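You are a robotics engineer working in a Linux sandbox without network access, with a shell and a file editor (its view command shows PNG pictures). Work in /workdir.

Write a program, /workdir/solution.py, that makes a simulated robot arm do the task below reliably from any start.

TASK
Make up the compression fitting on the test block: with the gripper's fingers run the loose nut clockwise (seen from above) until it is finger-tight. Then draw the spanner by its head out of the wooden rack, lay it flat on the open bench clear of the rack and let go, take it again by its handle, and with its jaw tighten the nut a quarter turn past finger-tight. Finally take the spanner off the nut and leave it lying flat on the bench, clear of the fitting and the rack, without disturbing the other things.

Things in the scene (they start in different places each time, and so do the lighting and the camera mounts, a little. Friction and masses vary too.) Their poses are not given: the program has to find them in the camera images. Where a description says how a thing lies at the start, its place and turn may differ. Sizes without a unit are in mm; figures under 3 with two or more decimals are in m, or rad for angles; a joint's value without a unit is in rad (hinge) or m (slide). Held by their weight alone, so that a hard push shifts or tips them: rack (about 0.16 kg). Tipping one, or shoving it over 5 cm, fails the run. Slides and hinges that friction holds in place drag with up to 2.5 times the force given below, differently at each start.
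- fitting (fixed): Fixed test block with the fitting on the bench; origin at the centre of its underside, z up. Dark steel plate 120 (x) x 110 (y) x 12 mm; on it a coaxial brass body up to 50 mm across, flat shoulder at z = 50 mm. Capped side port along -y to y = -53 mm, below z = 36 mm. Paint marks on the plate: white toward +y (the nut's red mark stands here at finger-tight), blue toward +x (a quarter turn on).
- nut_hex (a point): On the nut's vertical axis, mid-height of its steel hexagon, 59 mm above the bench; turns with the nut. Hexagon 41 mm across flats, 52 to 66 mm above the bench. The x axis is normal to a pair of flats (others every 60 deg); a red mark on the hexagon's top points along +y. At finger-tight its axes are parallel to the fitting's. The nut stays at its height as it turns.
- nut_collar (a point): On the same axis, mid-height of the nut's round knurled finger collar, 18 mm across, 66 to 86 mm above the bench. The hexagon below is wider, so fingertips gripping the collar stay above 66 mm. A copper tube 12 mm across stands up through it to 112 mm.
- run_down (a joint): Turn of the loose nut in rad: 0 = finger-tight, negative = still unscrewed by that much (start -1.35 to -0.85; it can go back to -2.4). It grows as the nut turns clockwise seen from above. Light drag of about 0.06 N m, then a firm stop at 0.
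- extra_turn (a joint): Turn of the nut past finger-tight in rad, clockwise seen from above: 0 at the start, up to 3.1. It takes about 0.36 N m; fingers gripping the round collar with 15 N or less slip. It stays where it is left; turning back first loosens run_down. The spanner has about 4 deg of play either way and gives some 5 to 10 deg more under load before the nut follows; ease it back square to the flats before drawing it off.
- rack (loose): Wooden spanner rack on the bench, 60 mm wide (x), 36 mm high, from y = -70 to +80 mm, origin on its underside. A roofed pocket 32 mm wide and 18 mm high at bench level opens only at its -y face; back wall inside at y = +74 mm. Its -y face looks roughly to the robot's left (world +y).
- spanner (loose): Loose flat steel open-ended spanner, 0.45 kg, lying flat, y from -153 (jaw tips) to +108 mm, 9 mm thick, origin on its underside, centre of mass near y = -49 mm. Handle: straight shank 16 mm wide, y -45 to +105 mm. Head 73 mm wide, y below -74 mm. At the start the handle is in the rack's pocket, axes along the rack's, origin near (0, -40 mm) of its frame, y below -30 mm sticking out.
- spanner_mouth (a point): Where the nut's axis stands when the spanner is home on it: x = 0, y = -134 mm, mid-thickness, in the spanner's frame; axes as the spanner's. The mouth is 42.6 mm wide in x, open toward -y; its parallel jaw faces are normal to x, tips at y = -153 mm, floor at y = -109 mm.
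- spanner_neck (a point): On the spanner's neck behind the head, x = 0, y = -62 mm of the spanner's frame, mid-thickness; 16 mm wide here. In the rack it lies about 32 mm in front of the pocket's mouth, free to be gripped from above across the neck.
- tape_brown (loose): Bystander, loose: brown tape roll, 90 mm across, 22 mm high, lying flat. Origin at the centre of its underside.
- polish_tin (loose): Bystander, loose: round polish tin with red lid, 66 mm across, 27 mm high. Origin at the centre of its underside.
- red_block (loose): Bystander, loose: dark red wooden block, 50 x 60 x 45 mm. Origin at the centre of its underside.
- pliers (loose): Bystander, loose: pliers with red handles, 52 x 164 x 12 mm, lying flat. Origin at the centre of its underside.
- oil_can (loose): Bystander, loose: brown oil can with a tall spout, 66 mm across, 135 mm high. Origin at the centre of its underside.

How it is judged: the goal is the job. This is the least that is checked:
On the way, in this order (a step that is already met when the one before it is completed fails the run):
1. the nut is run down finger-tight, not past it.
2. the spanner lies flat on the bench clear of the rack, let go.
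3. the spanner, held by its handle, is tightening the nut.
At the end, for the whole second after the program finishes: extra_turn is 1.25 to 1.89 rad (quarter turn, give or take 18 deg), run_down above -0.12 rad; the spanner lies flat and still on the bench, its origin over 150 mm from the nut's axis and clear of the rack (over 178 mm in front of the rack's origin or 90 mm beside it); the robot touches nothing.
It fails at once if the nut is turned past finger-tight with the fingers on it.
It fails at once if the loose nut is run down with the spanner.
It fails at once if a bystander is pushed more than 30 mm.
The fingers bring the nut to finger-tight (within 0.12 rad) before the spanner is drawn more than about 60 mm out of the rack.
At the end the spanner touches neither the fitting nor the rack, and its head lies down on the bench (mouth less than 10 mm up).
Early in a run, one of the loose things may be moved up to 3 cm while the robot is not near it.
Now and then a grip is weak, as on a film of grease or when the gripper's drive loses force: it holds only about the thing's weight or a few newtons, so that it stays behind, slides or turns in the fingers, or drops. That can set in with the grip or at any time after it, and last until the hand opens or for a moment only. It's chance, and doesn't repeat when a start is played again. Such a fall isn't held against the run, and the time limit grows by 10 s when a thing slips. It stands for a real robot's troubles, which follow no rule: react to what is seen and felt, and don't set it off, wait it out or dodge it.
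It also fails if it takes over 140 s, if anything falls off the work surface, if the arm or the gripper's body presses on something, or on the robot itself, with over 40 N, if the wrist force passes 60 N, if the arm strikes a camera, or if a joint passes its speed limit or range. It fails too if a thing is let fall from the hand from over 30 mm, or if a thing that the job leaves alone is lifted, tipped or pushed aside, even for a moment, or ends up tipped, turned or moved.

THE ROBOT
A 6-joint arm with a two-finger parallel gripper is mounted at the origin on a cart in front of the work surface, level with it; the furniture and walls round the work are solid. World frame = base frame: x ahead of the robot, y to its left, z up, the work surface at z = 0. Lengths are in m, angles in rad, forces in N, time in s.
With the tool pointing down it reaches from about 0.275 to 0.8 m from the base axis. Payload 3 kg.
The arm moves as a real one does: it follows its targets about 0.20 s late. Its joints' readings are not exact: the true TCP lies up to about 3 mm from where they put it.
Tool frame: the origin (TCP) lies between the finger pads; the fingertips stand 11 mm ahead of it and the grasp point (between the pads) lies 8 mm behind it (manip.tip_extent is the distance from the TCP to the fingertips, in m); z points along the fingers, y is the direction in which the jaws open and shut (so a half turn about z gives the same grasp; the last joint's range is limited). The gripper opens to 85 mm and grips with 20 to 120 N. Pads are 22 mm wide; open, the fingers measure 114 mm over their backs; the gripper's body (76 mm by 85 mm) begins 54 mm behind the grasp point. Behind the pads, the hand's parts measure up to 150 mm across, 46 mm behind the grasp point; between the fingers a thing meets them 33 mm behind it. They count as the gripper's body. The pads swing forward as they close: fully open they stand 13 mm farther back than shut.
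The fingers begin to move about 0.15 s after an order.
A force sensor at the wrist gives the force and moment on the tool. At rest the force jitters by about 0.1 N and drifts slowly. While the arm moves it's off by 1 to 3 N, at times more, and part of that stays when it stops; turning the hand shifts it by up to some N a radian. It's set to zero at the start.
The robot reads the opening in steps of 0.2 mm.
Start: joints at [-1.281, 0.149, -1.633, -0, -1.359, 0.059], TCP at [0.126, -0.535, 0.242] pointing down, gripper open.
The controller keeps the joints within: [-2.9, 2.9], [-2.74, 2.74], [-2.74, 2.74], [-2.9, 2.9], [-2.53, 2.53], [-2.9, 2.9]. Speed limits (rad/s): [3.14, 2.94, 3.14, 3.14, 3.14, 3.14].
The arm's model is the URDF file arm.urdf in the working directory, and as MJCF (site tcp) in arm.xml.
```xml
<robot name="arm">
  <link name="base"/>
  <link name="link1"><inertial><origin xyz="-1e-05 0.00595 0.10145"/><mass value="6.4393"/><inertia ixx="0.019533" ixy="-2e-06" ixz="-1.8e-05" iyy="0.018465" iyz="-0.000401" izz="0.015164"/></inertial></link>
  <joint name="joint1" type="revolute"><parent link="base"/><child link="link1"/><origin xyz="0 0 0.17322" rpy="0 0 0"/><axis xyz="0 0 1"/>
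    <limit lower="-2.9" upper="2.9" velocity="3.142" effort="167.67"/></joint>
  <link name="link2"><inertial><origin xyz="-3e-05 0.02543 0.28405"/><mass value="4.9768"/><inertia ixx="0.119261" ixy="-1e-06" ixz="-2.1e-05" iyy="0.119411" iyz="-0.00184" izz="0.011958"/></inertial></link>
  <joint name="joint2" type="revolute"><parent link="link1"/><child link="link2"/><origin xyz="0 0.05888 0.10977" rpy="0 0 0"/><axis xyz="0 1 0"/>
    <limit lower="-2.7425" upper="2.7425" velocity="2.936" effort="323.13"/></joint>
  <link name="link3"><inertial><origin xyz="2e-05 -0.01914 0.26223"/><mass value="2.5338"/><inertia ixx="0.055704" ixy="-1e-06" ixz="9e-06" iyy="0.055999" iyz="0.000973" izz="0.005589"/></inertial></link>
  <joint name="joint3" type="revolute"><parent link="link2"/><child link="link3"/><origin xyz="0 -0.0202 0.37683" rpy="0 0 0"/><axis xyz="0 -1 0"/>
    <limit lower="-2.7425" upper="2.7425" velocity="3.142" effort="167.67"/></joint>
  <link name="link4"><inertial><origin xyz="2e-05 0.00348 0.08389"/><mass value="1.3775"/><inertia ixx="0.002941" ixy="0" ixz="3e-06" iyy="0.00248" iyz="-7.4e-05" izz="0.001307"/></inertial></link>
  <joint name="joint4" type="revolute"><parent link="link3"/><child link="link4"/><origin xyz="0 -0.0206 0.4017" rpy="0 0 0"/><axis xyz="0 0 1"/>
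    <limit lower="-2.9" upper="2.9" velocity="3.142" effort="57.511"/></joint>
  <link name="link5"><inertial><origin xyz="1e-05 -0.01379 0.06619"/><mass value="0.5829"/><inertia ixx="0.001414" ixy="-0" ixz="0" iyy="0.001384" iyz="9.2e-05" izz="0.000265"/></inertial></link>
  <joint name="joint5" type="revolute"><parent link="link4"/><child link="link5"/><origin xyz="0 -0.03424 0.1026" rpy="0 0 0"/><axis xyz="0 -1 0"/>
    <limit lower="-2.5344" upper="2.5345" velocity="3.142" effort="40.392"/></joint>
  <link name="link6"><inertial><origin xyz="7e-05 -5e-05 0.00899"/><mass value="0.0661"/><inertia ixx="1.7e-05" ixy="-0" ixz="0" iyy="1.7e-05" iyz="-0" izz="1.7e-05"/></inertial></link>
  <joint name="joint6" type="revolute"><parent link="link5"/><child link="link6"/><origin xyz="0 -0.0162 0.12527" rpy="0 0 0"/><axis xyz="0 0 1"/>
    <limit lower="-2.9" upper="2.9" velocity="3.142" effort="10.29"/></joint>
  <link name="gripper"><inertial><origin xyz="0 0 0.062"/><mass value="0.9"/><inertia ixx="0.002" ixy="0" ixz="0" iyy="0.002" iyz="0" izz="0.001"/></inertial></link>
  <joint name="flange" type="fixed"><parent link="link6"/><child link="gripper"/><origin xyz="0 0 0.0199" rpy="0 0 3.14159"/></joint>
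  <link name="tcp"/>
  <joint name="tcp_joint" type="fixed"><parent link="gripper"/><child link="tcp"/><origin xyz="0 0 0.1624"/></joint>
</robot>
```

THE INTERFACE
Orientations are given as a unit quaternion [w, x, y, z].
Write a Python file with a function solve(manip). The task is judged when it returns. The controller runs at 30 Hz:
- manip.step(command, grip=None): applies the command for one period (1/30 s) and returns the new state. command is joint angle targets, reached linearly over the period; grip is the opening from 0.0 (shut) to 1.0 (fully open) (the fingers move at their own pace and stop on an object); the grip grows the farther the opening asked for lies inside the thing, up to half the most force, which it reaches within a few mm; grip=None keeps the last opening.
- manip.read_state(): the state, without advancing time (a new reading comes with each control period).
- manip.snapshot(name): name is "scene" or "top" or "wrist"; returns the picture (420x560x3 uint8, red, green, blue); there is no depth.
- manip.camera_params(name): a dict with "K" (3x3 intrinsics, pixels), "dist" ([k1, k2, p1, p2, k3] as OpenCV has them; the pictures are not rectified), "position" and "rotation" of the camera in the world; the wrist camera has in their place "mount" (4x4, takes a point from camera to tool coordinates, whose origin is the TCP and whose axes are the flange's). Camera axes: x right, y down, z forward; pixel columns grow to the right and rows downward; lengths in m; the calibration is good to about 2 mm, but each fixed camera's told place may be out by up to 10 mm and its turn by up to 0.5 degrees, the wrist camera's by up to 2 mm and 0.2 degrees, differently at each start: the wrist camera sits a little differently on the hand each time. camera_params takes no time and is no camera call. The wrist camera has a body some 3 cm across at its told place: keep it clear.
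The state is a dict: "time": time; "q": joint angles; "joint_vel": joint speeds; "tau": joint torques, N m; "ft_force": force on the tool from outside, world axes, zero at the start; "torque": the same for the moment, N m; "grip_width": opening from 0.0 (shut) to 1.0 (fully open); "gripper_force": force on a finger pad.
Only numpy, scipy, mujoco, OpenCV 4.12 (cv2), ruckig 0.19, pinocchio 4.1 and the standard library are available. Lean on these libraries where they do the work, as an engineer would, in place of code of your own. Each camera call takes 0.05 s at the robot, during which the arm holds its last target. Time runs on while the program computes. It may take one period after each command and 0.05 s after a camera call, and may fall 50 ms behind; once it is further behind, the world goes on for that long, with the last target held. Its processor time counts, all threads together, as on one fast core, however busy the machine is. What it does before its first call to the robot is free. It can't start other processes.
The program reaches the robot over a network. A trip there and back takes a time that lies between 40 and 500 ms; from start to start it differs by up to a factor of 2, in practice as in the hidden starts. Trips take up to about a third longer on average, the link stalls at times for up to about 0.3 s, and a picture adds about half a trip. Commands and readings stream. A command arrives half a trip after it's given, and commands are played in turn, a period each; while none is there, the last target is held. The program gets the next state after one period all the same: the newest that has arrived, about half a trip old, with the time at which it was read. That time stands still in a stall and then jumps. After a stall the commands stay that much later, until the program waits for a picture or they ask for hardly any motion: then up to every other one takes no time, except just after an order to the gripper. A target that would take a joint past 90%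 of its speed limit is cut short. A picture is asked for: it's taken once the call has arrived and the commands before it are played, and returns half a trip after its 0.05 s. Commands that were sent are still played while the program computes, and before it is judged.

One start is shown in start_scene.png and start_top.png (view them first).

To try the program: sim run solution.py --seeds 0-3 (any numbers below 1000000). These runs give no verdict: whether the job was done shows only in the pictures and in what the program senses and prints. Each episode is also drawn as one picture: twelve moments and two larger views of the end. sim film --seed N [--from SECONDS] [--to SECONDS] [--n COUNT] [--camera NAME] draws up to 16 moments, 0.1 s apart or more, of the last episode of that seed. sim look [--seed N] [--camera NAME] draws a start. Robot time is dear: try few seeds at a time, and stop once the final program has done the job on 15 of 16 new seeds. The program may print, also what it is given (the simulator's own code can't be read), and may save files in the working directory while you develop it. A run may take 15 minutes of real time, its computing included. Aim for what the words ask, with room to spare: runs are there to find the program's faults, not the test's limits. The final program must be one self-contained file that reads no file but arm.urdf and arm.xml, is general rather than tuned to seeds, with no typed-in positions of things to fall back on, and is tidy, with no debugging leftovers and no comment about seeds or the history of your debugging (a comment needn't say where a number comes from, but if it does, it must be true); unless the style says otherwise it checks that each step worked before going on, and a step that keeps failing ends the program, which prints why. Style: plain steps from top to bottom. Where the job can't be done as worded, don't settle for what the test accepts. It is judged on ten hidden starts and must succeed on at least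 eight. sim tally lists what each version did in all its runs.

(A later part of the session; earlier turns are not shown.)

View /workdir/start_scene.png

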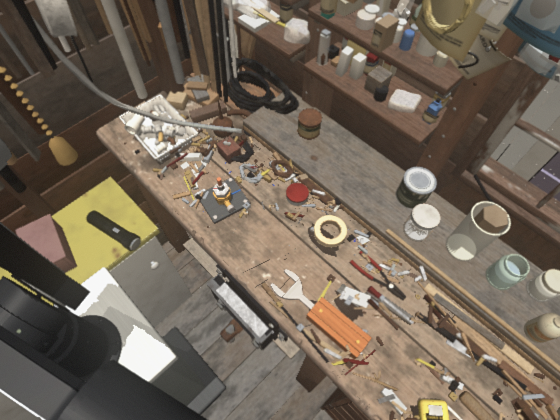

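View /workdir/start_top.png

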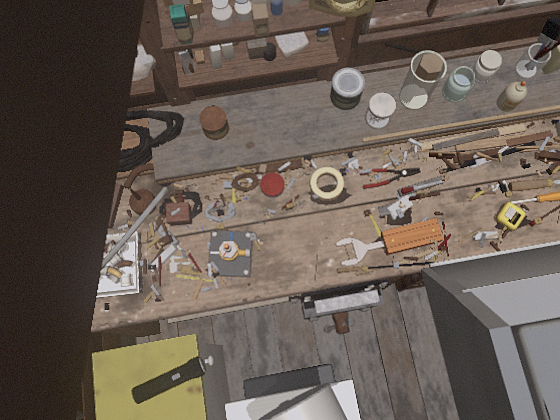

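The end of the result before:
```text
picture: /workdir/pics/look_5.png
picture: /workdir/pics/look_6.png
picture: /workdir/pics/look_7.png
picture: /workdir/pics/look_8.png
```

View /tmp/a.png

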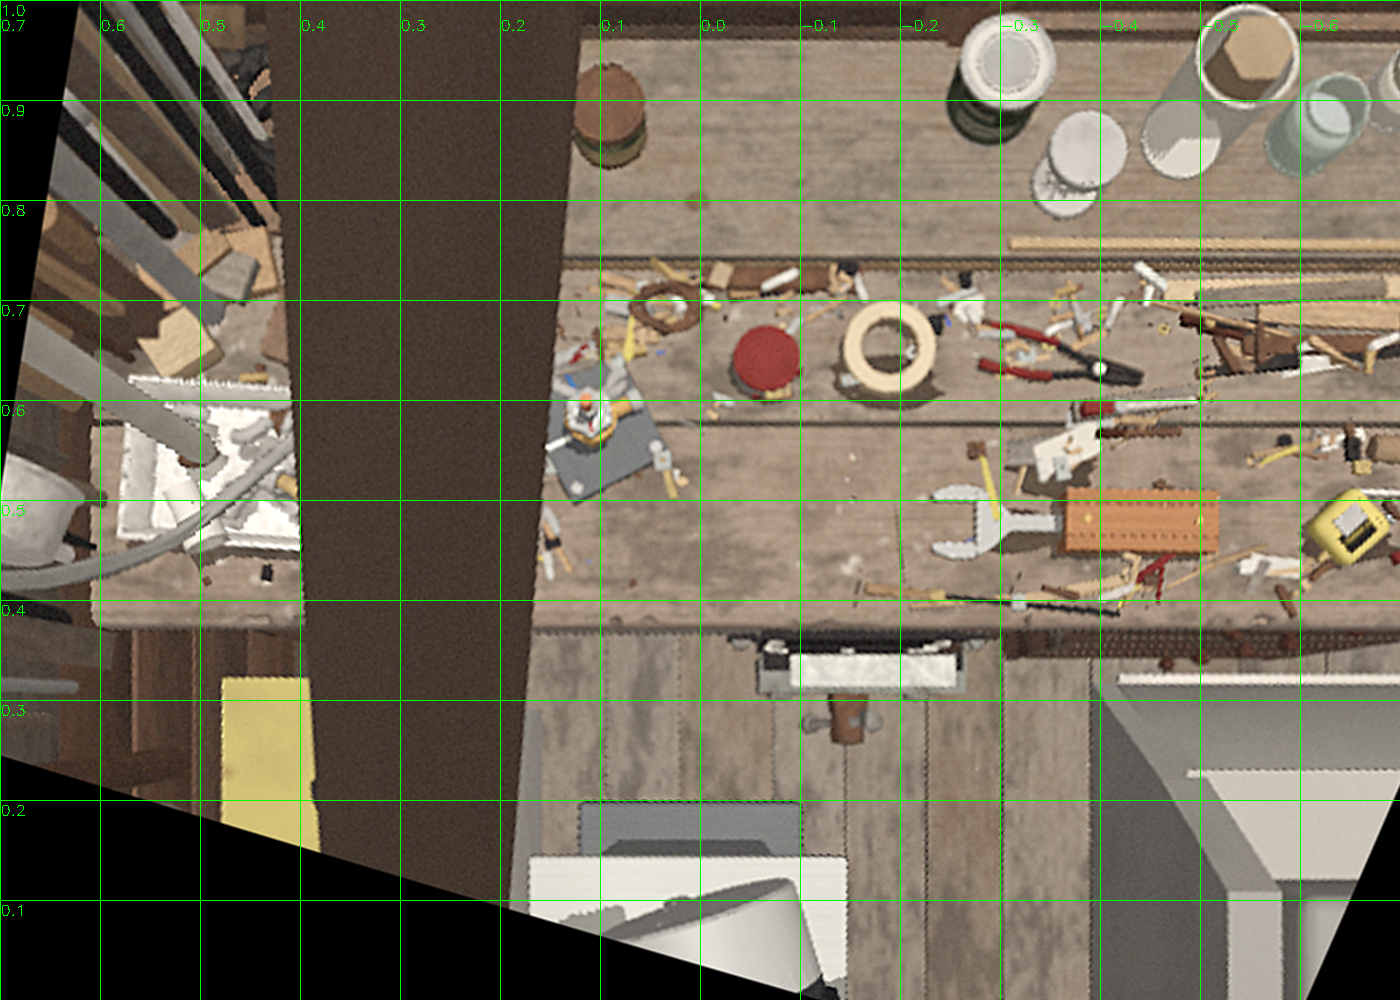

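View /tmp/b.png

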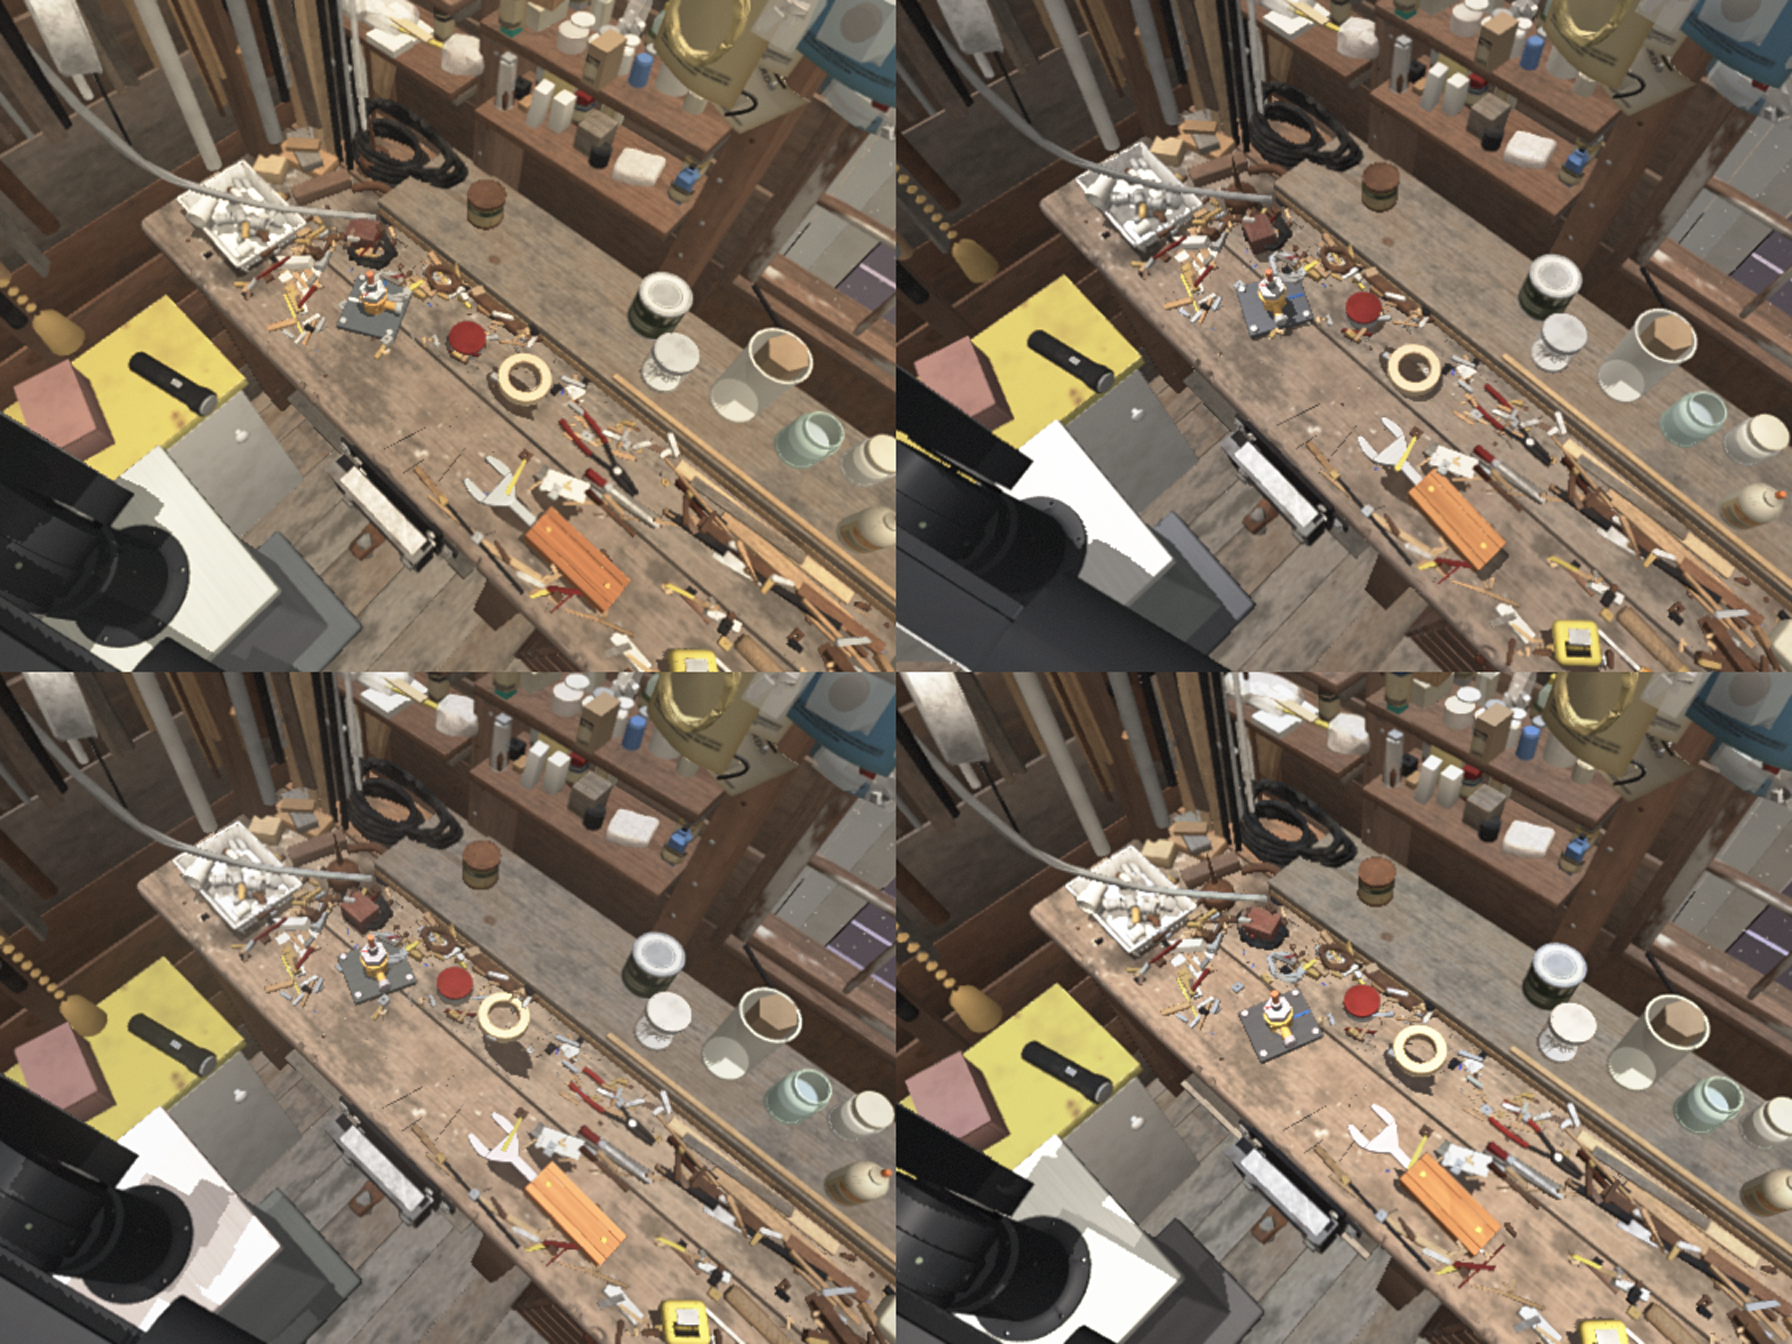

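```bash
cd /workdir; cat > dev/base.py <<'E'
import cv2
import mujoco
import numpy as np
from scipy.spatial.transform import Rotation
DT=1/30
MODEL = mujoco.MjModel.from_xml_path("arm.xml"); DATA = mujoco.MjData(MODEL)
def fk(q):
    DATA.qpos[:]=q; mujoco.mj_kinematics(MODEL,DATA)
    T=np.eye(4);T[:3,:3]=DATA.site_xmat[0].reshape(3,3);T[:3,3]=DATA.site_xpos[0];return T
def tool(p):
    T=np.eye(4);T[:3,:3]=Rotation.from_euler('xz',[np.pi,p[3]]).as_matrix();T[:3,3]=p[:3];return T
def ik(T,q):
    q=q.copy();J=np.zeros((6,6))
    for _ in range(50):
        C=fk(q);e=np.r_[T[:3,3]-C[:3,3],Rotation.from_matrix(T[:3,:3]@C[:3,:3].T).as_rotvec()]
        if np.abs(e).max()<1e-6:break
        mujoco.mj_comPos(MODEL,DATA);mujoco.mj_jacSite(MODEL,DATA,J[:3],J[3:],0)
        d=np.linalg.solve(J,e);q+=d*min(1,.3/np.abs(d).max())
    return q
E
python -c "
exec(open('dev/base.py').read())
np.set_printoptions(precision=3,suppress=True)
q=np.array([-1.281, 0.149, -1.633, -0, -1.359, 0.059]);print(fk(q))
for p in ([.5,-.3,.2,1.57],[.5,.1,.2,0],[.5,.1,.2,1.57],[.5,.1,.2,3.14]):print(ik(tool(p),q))"
```

```text
[[ 0.229 -0.973  0.     0.126]
 [-0.973 -0.229 -0.001 -0.536]
 [ 0.001 -0.    -1.     0.242]
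 [ 0.     0.     0.     1.   ]]
[-0.485  0.262 -1.589  0.    -1.291 -2.055]
[ 0.261  0.074 -1.802 -0.    -1.266  0.261]
[ 0.261  0.074 -1.802  0.    -1.266 -1.309]
[ 0.261  0.074 -1.802 -0.    -1.266  3.404]
```

```bash
cd /workdir; mkdir -p dev/d; cat dev/base.py > dev/probe1.py; cat >> dev/probe1.py <<'E'
import pickle,time
def solve(m):
    rec=[];q=np.array(m.read_state()['q'])
    def snap(n):
        t=m.read_state()['time'];im=m.snapshot(n);s=m.read_state();rec.append((n,im,m.camera_params(n),s));print(n,round(t,2),round(s['time'],2),np.round(s['ft_force'],2))
    snap('scene');snap('top')
    for p,T in (([.48,-.3,.2,1.57],2),([.48,-.33,.1,1.57],1),([.53,.08,.22,1.57],2),([.53,.12,.16,1.57],1),([.53,.12,.16,-1.57],2.6)):
        q1=ik(tool(p),q);n=int(T*30)
        for i in range(1,n+1):
            s=i/n;m.step(q+(q1-q)*(s**3*(10-15*s+6*s*s)))
        q=q1
        e=[]
        for i in range(30): s=m.step(q);e.append(np.linalg.norm(fk(s['q'])[:3,3]-p[:3])*1e3)
        print(np.round(e[::3],2),np.round((s['q']-q)*1e3,2))
        snap('wrist')
    pickle.dump(rec,open(f'dev/d/p1_{int(time.time()*1e3)}.pkl','wb'))
E
sim run dev/probe1.py --seeds 0-3; ls dev/d; python -c "
import pickle,glob,cv2,numpy as np
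rows=[np.hstack([r[1] for r in pickle.load(open(f,'rb'))[3:]]) for f in sorted(glob.glob('dev/d/p1*'))]
cv2.imwrite('/tmp/a.png',np.vstack(rows)[...,::-1])"
```

View /tmp/a.png

```text
seed 0: ran (18.57 s)
  peaks (forces smoothed over 0.04 s; joint_speed as a share of its limit): {'wrist_N': 0.86, 'joint_speed': 0.7}
  printed:
    scene 0.0 0.36 [ 0.   -0.23  0.  ]
    top 0.36 0.92 [0.04 0.11 0.03]
    [50.98 33.6  21.24 17.21  9.11  4.99  2.86  1.44  0.66  0.52] [-0.37 -0.3   0.27  0.08 -0.29  0.2 ]
    wrist 3.87 4.42 [-1.96 -6.08  0.03]
    [64.55 35.67 21.42 13.36  4.77  1.95  1.07  0.7   0.52  0.28] [ 0.08 -0.24  0.07  0.07 -0.05 -0.  ]
    wrist 6.42 7.03 [-1.85 -5.98 -0.01]
    [58.03 39.44 22.49 12.7   5.61  3.12  1.4   0.57  0.37  0.24] [-0.28  0.12 -0.02  0.08  0.08 -0.02]
    wrist 10.03 10.51 [-1.89 -6.38  0.06]
    [43.47 32.24 20.07  9.35  3.95  1.57  0.75  0.49  0.36  0.2 ] [-0.14 -0.15  0.08  0.08 -0.07  0.  ]
    wrist 12.49 13.01 [-1.8  -6.22  0.19]
    [0.02 0.02 0.02 0.02 0.02 0.02 0.02 0.02 0.02 0.02] [ 0.   -0.    0.    0.08  0.   -0.03]
    wrist 16.61 17.12 [ 0.7  -0.26  0.17]
seed 1: ran (18.43 s)
  peaks (forces smoothed over 0.04 s; joint_speed as a share of its limit): {'wrist_N': 0.8, 'joint_speed': 0.69}
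  printed:
    scene 0.0 0.34 [ 0.11 -0.09  0.11]
    top 0.34 0.82 [-0.05  0.1  -0.04]
    [64.55 30.91 18.52 12.13  7.68  4.81  1.98  0.99  0.55  0.44] [-0.33 -0.26  0.24  0.08 -0.25  0.13]
    wrist 3.79 4.33 [-2.18  3.93 -0.1 ]
    [50.64 35.94 20.8   9.94  4.94  1.58  1.04  0.75  0.5   0.3 ] [ 0.09 -0.23  0.07  0.07 -0.05 -0.  ]
    wrist 6.34 6.85 [-2.31  3.96  0.19]
    [56.11 32.05 19.89  9.1   4.1   1.94  0.92  0.56  0.39  0.19] [-0.26  0.1  -0.01  0.08  0.06 -0.01]
    wrist 9.86 10.36 [-2.21  3.77 -0.03]
    [34.52 21.02 10.61  4.99  1.98  0.92  0.54  0.33  0.24  0.14] [-0.1  -0.1   0.06  0.08 -0.04  0.01]
    wrist 12.36 12.88 [-2.08  3.64  0.29]
    [0.03 0.02 0.02 0.02 0.02 0.02 0.02 0.02 0.02 0.02] [-0.   -0.    0.    0.08  0.   -0.03]
    wrist 16.47 17.0 [-0.5  -0.3   0.27]
seed 2: ran (18.61 s)
  peaks (forces smoothed over 0.04 s; joint_speed as a share of its limit): {'wrist_N': 0.8, 'joint_speed': 0.7}
  printed:
    scene 0.0 0.33 [ 0.09 -0.06 -0.08]
    top 0.33 0.85 [ 0.07 -0.11 -0.  ]
    [76.33 42.01 26.29 13.14  8.32  5.03  2.62  1.34  0.73  0.4 ] [-0.28 -0.23  0.22  0.08 -0.23  0.11]
    wrist 3.87 4.38 [-1.32  0.72  0.3 ]
    [73.34 55.22 38.5  20.25 11.68  5.57  3.75  1.62  0.75  0.5 ] [ 0.13 -0.46  0.14  0.07 -0.15  0.01]
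    wrist 6.41 6.92 [-1.15  0.8   0.18]
    [61.44 40.49 22.71 12.95  5.31  2.17  0.92  0.71  0.35  0.23] [-0.32  0.13 -0.02  0.08  0.08 -0.03]
    wrist 9.93 10.43 [-1.26  0.65  0.07]
    [33.43 21.98 12.69  8.96  2.61  1.5   0.61  0.36  0.22  0.13] [-0.11 -0.11  0.06  0.07 -0.04  0.  ]
    wrist 12.47 13.03 [-1.09  0.61  0.01]
    [0.02 0.02 0.02 0.02 0.02 0.02 0.02 0.02 0.02 0.02] [-0.   -0.    0.    0.08 -0.   -0.04]
    wrist 16.62 17.17 [-0.06 -0.3   0.16]
seed 3: ran (18.6 s)
  peaks (forces smoothed over 0.04 s; joint_speed as a share of its limit): {'wrist_N': 0.75, 'joint_speed': 0.68}
  printed:
    scene 0.0 0.37 [-0.01  0.07  0.01]
    top 0.37 0.88 [ 0.13 -0.04 -0.09]
    [69.26 38.59 23.82 12.98  8.81  5.46  2.89  1.39  0.97  0.56] [-0.41 -0.32  0.28  0.08 -0.3   0.2 ]
    wrist 3.81 4.4 [-1.12 -0.85 -0.01]
    [53.7  36.58 24.71 11.51  3.63  1.76  1.03  0.74  0.46  0.25] [ 0.08 -0.22  0.06  0.07 -0.04 -0.  ]
    wrist 6.4 6.88 [-1.03 -0.76  0.  ]
    [64.18 42.64 21.16  9.68  4.43  2.01  1.1   0.65  0.39  0.26] [-0.41  0.17 -0.02  0.08  0.11 -0.05]
    wrist 9.86 10.44 [-1.03 -1.08 -0.3 ]
    [43.35 31.47 26.5  12.57  3.6   1.43  0.7   0.46  0.29  0.18] [-0.14 -0.14  0.07  0.08 -0.06 -0.  ]
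    wrist 12.47 12.97 [-0.99 -0.94 -0.17]
    [0.02 0.02 0.02 0.02 0.02 0.02 0.02 0.02 0.02 0.02] [-0.   -0.    0.    0.07 -0.   -0.29]
    wrist 16.55 17.11 [ 0.11 -0.23 -0.08]
seed 0 drawn, picture: /workdir/pics/film_5_0.png
seed 1 drawn, picture: /workdir/pics/film_5_1.png
seed 2 drawn, picture: /workdir/pics/film_5_2.png
seed 3 drawn, picture: /workdir/pics/film_5_3.png
4 run
p1_1799219265990.pkl
p1_1799219266064.pkl
p1_1799219266283.pkl
p1_1799219267086.pkl
```

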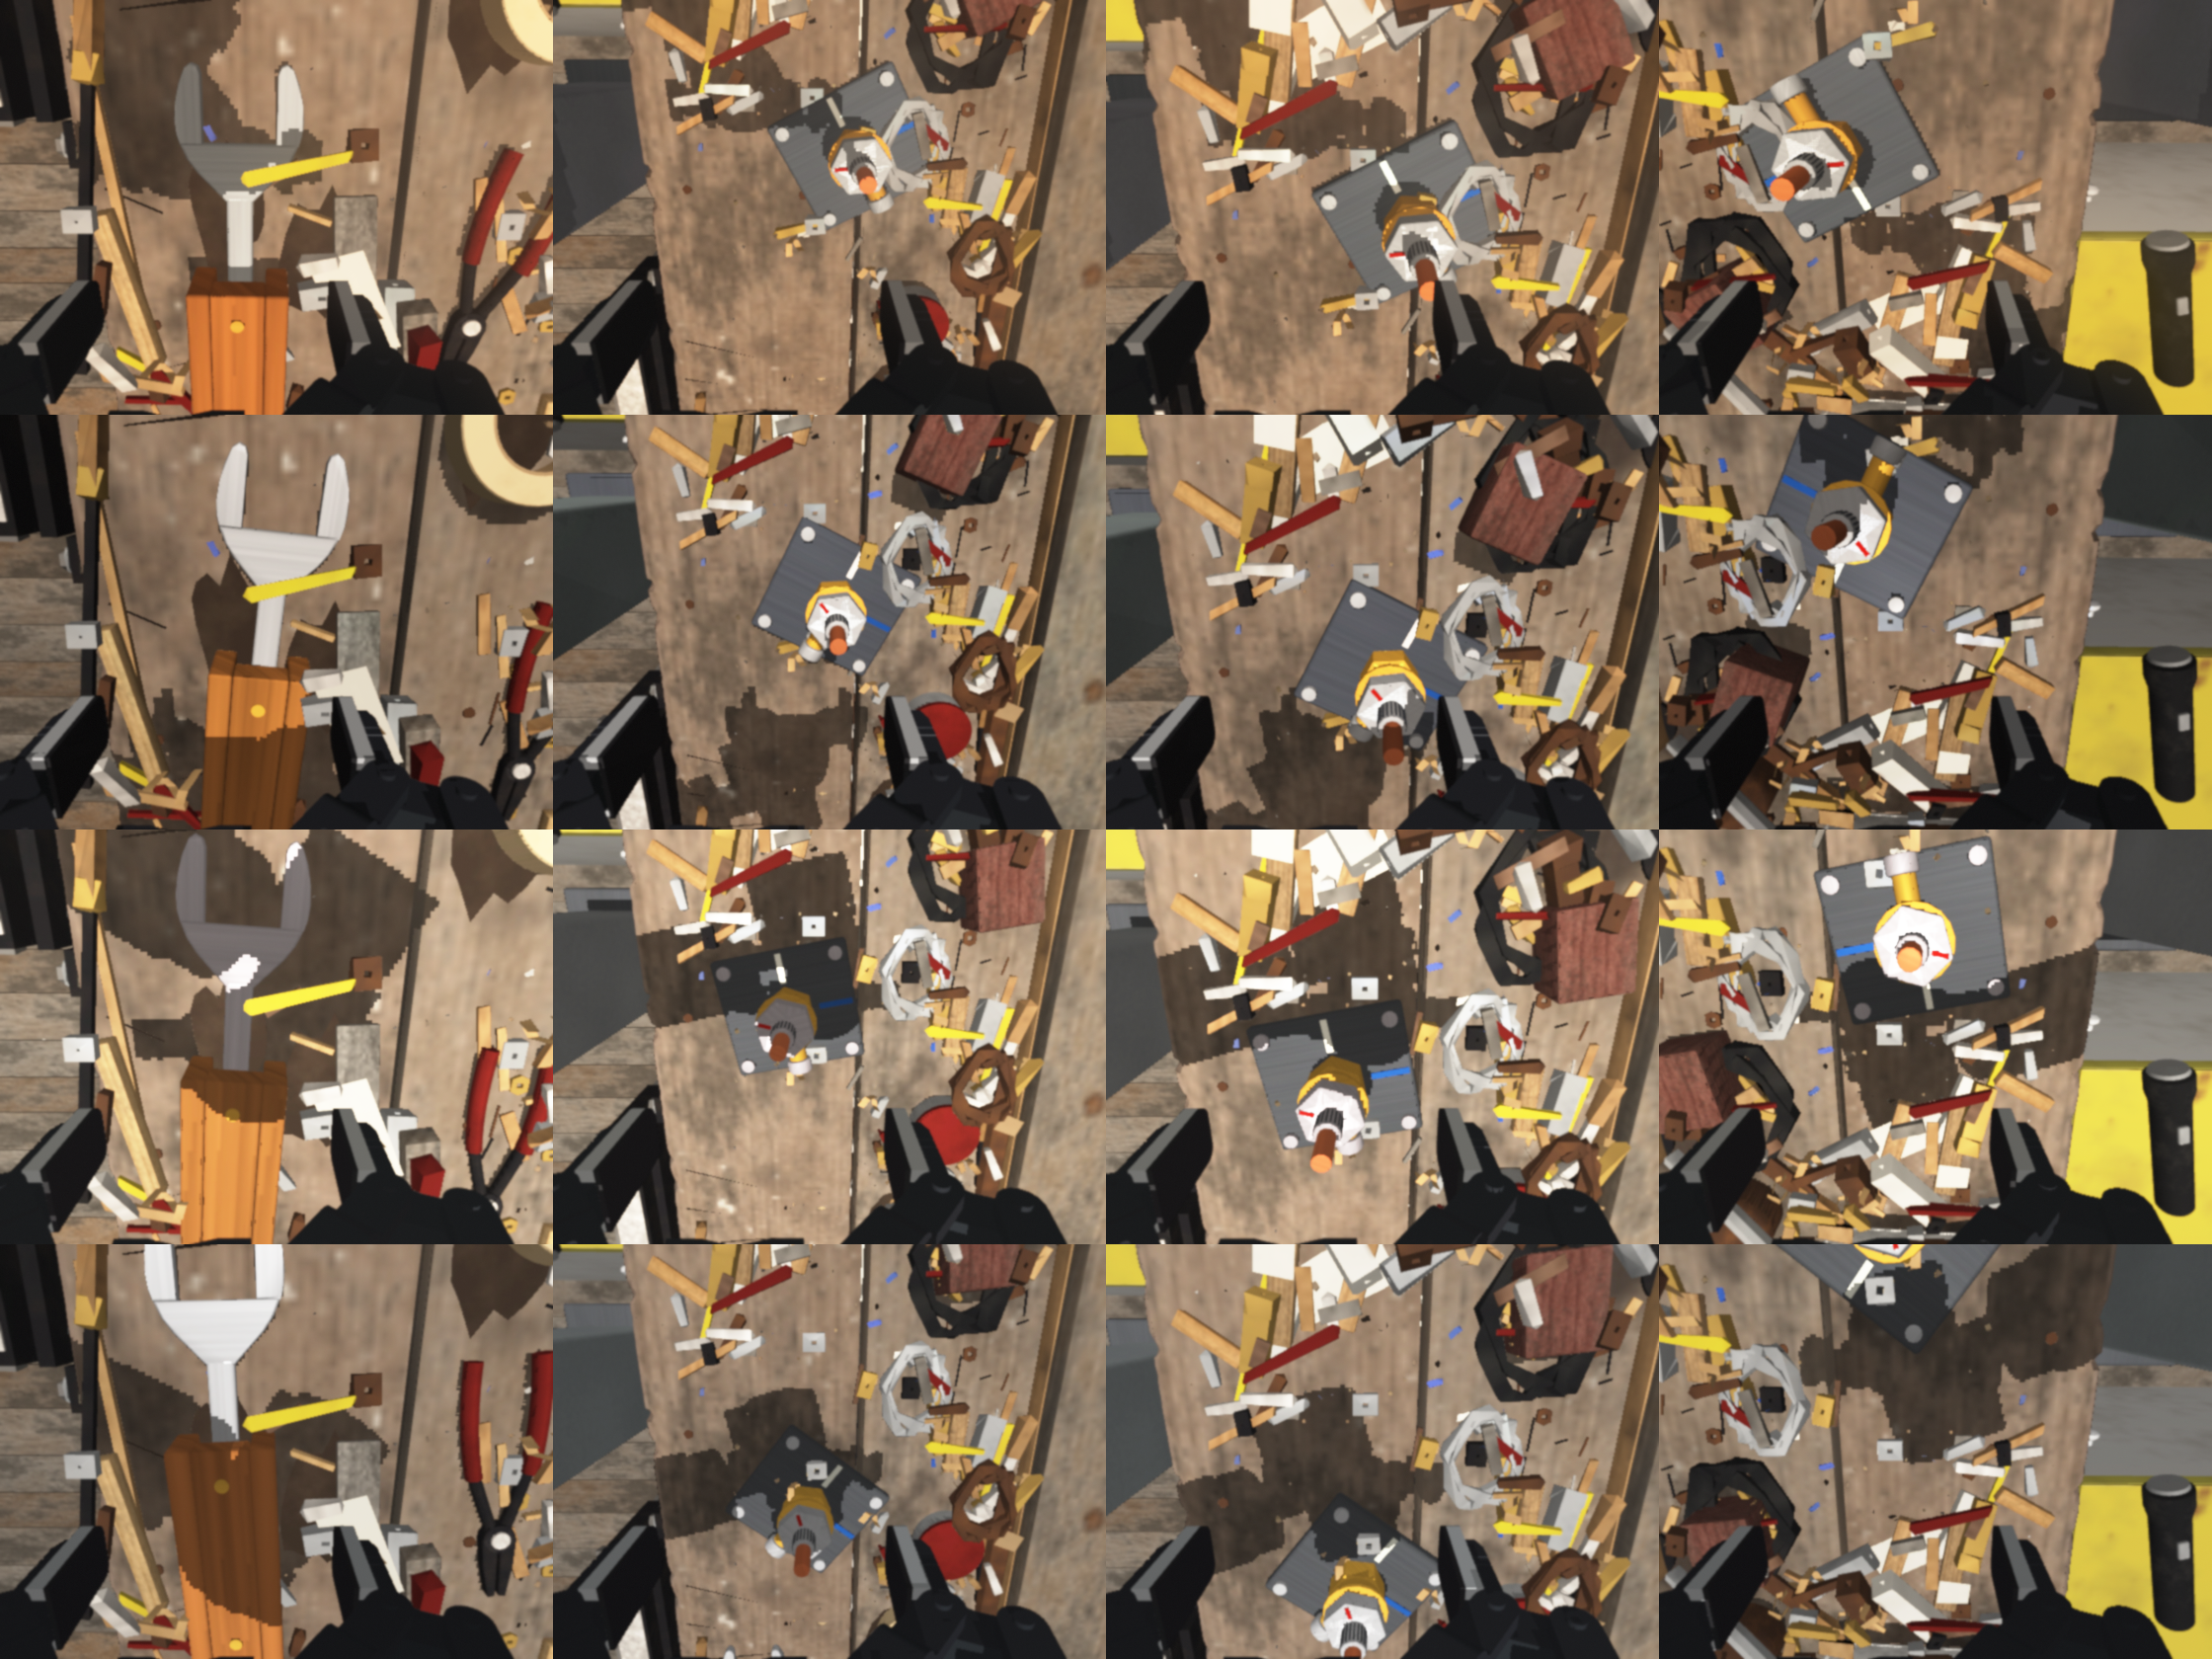

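```bash
cd /workdir; cat > dev/vis0.py <<'E'
exec(open('dev/base.py').read())
import pickle,glob
recs=[pickle.load(open(f,'rb')) for f in sorted(glob.glob('dev/d/p1*'))]
def cam(r):
    n,im,c,s=r
    if n=='wrist':T=fk(s['q'])@c['mount']
    else:
        T=np.eye(4);T[:3,:3]=Rotation.from_quat(c['rotation'],scalar_first=True).as_matrix();T[:3,3]=c['position']
    return T
def rect(r,c,z,half,res):
    T=cam(r);K=r[2]['K'];d=r[2]['dist'];g=np.arange(half,-half,-res)
    X,Y=np.meshgrid(g+c[0],g+c[1],indexing='ij');P=(np.stack([X,Y,0*X+z],-1)-T[:3,3])@T[:3,:3]
    u=P[...,:2]/P[...,2:];u=u*(1+d[0]*(u**2).sum(-1,keepdims=True));u=(u*K[0,0]+K[:2,2]).astype('f4')
    return cv2.remap(r[1],u[...,0],u[...,1],cv2.INTER_CUBIC)
def warm(im):
    f=im.astype('f4')+4;return (f[...,0]-f[...,2])/(f[...,0]+f[...,2])
E
python -c "
exec(open('dev/vis0.py').read())
for r in recs: print(r[2][2]['mount'][:3].round(4).ravel(), r[2][2]['K'][0,0],r[2][2]['dist'][0])
rows=[np.hstack([np.clip(warm(r[1])*500+80,0,255).astype('u1') for r in [R[0],R[3],R[4],R[5]]]) for R in recs]
cv2.imwrite('/tmp/a.png',np.vstack(rows))
a=rect(recs[1][3],(.49,-.3),.009,.08,.0002);b=rect(recs[3][3],(.47,-.28),.009,.08,.0002)
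c=cv2.resize(recs[2][6][1][0:200,150:350],None,fx=4,fy=4,interpolation=cv2.INTER_CUBIC);d=cv2.resize(recs[1][5][1][180:380,190:390],None,fx=4,fy=4,interpolation=cv2.INTER_CUBIC)
cv2.imwrite('/tmp/b.png',np.vstack([np.hstack([a,b]),np.hstack([c,d])])[...,::-1])
"
```

View /tmp/a.png

View /tmp/b.png

```text
[-3.000e-04 -9.457e-01 -3.251e-01  8.370e-02  1.000e+00 -5.000e-04
  7.000e-04  1.980e-02 -9.000e-04 -3.251e-01  9.457e-01 -1.303e-01] 398.83583398307525 0.002379180711416977
[-3.000e-04 -9.457e-01 -3.251e-01  8.370e-02  1.000e+00 -5.000e-04
  7.000e-04  1.980e-02 -9.000e-04 -3.251e-01  9.457e-01 -1.303e-01] 398.83583398307525 0.002379180711416977
[-3.000e-04 -9.457e-01 -3.251e-01  8.370e-02  1.000e+00 -5.000e-04
  7.000e-04  1.980e-02 -9.000e-04 -3.251e-01  9.457e-01 -1.303e-01] 398.83583398307525 0.002379180711416977
[-3.000e-04 -9.457e-01 -3.251e-01  8.370e-02  1.000e+00 -5.000e-04
  7.000e-04  1.980e-02 -9.000e-04 -3.251e-01  9.457e-01 -1.303e-01] 398.83583398307525 0.002379180711416977
```

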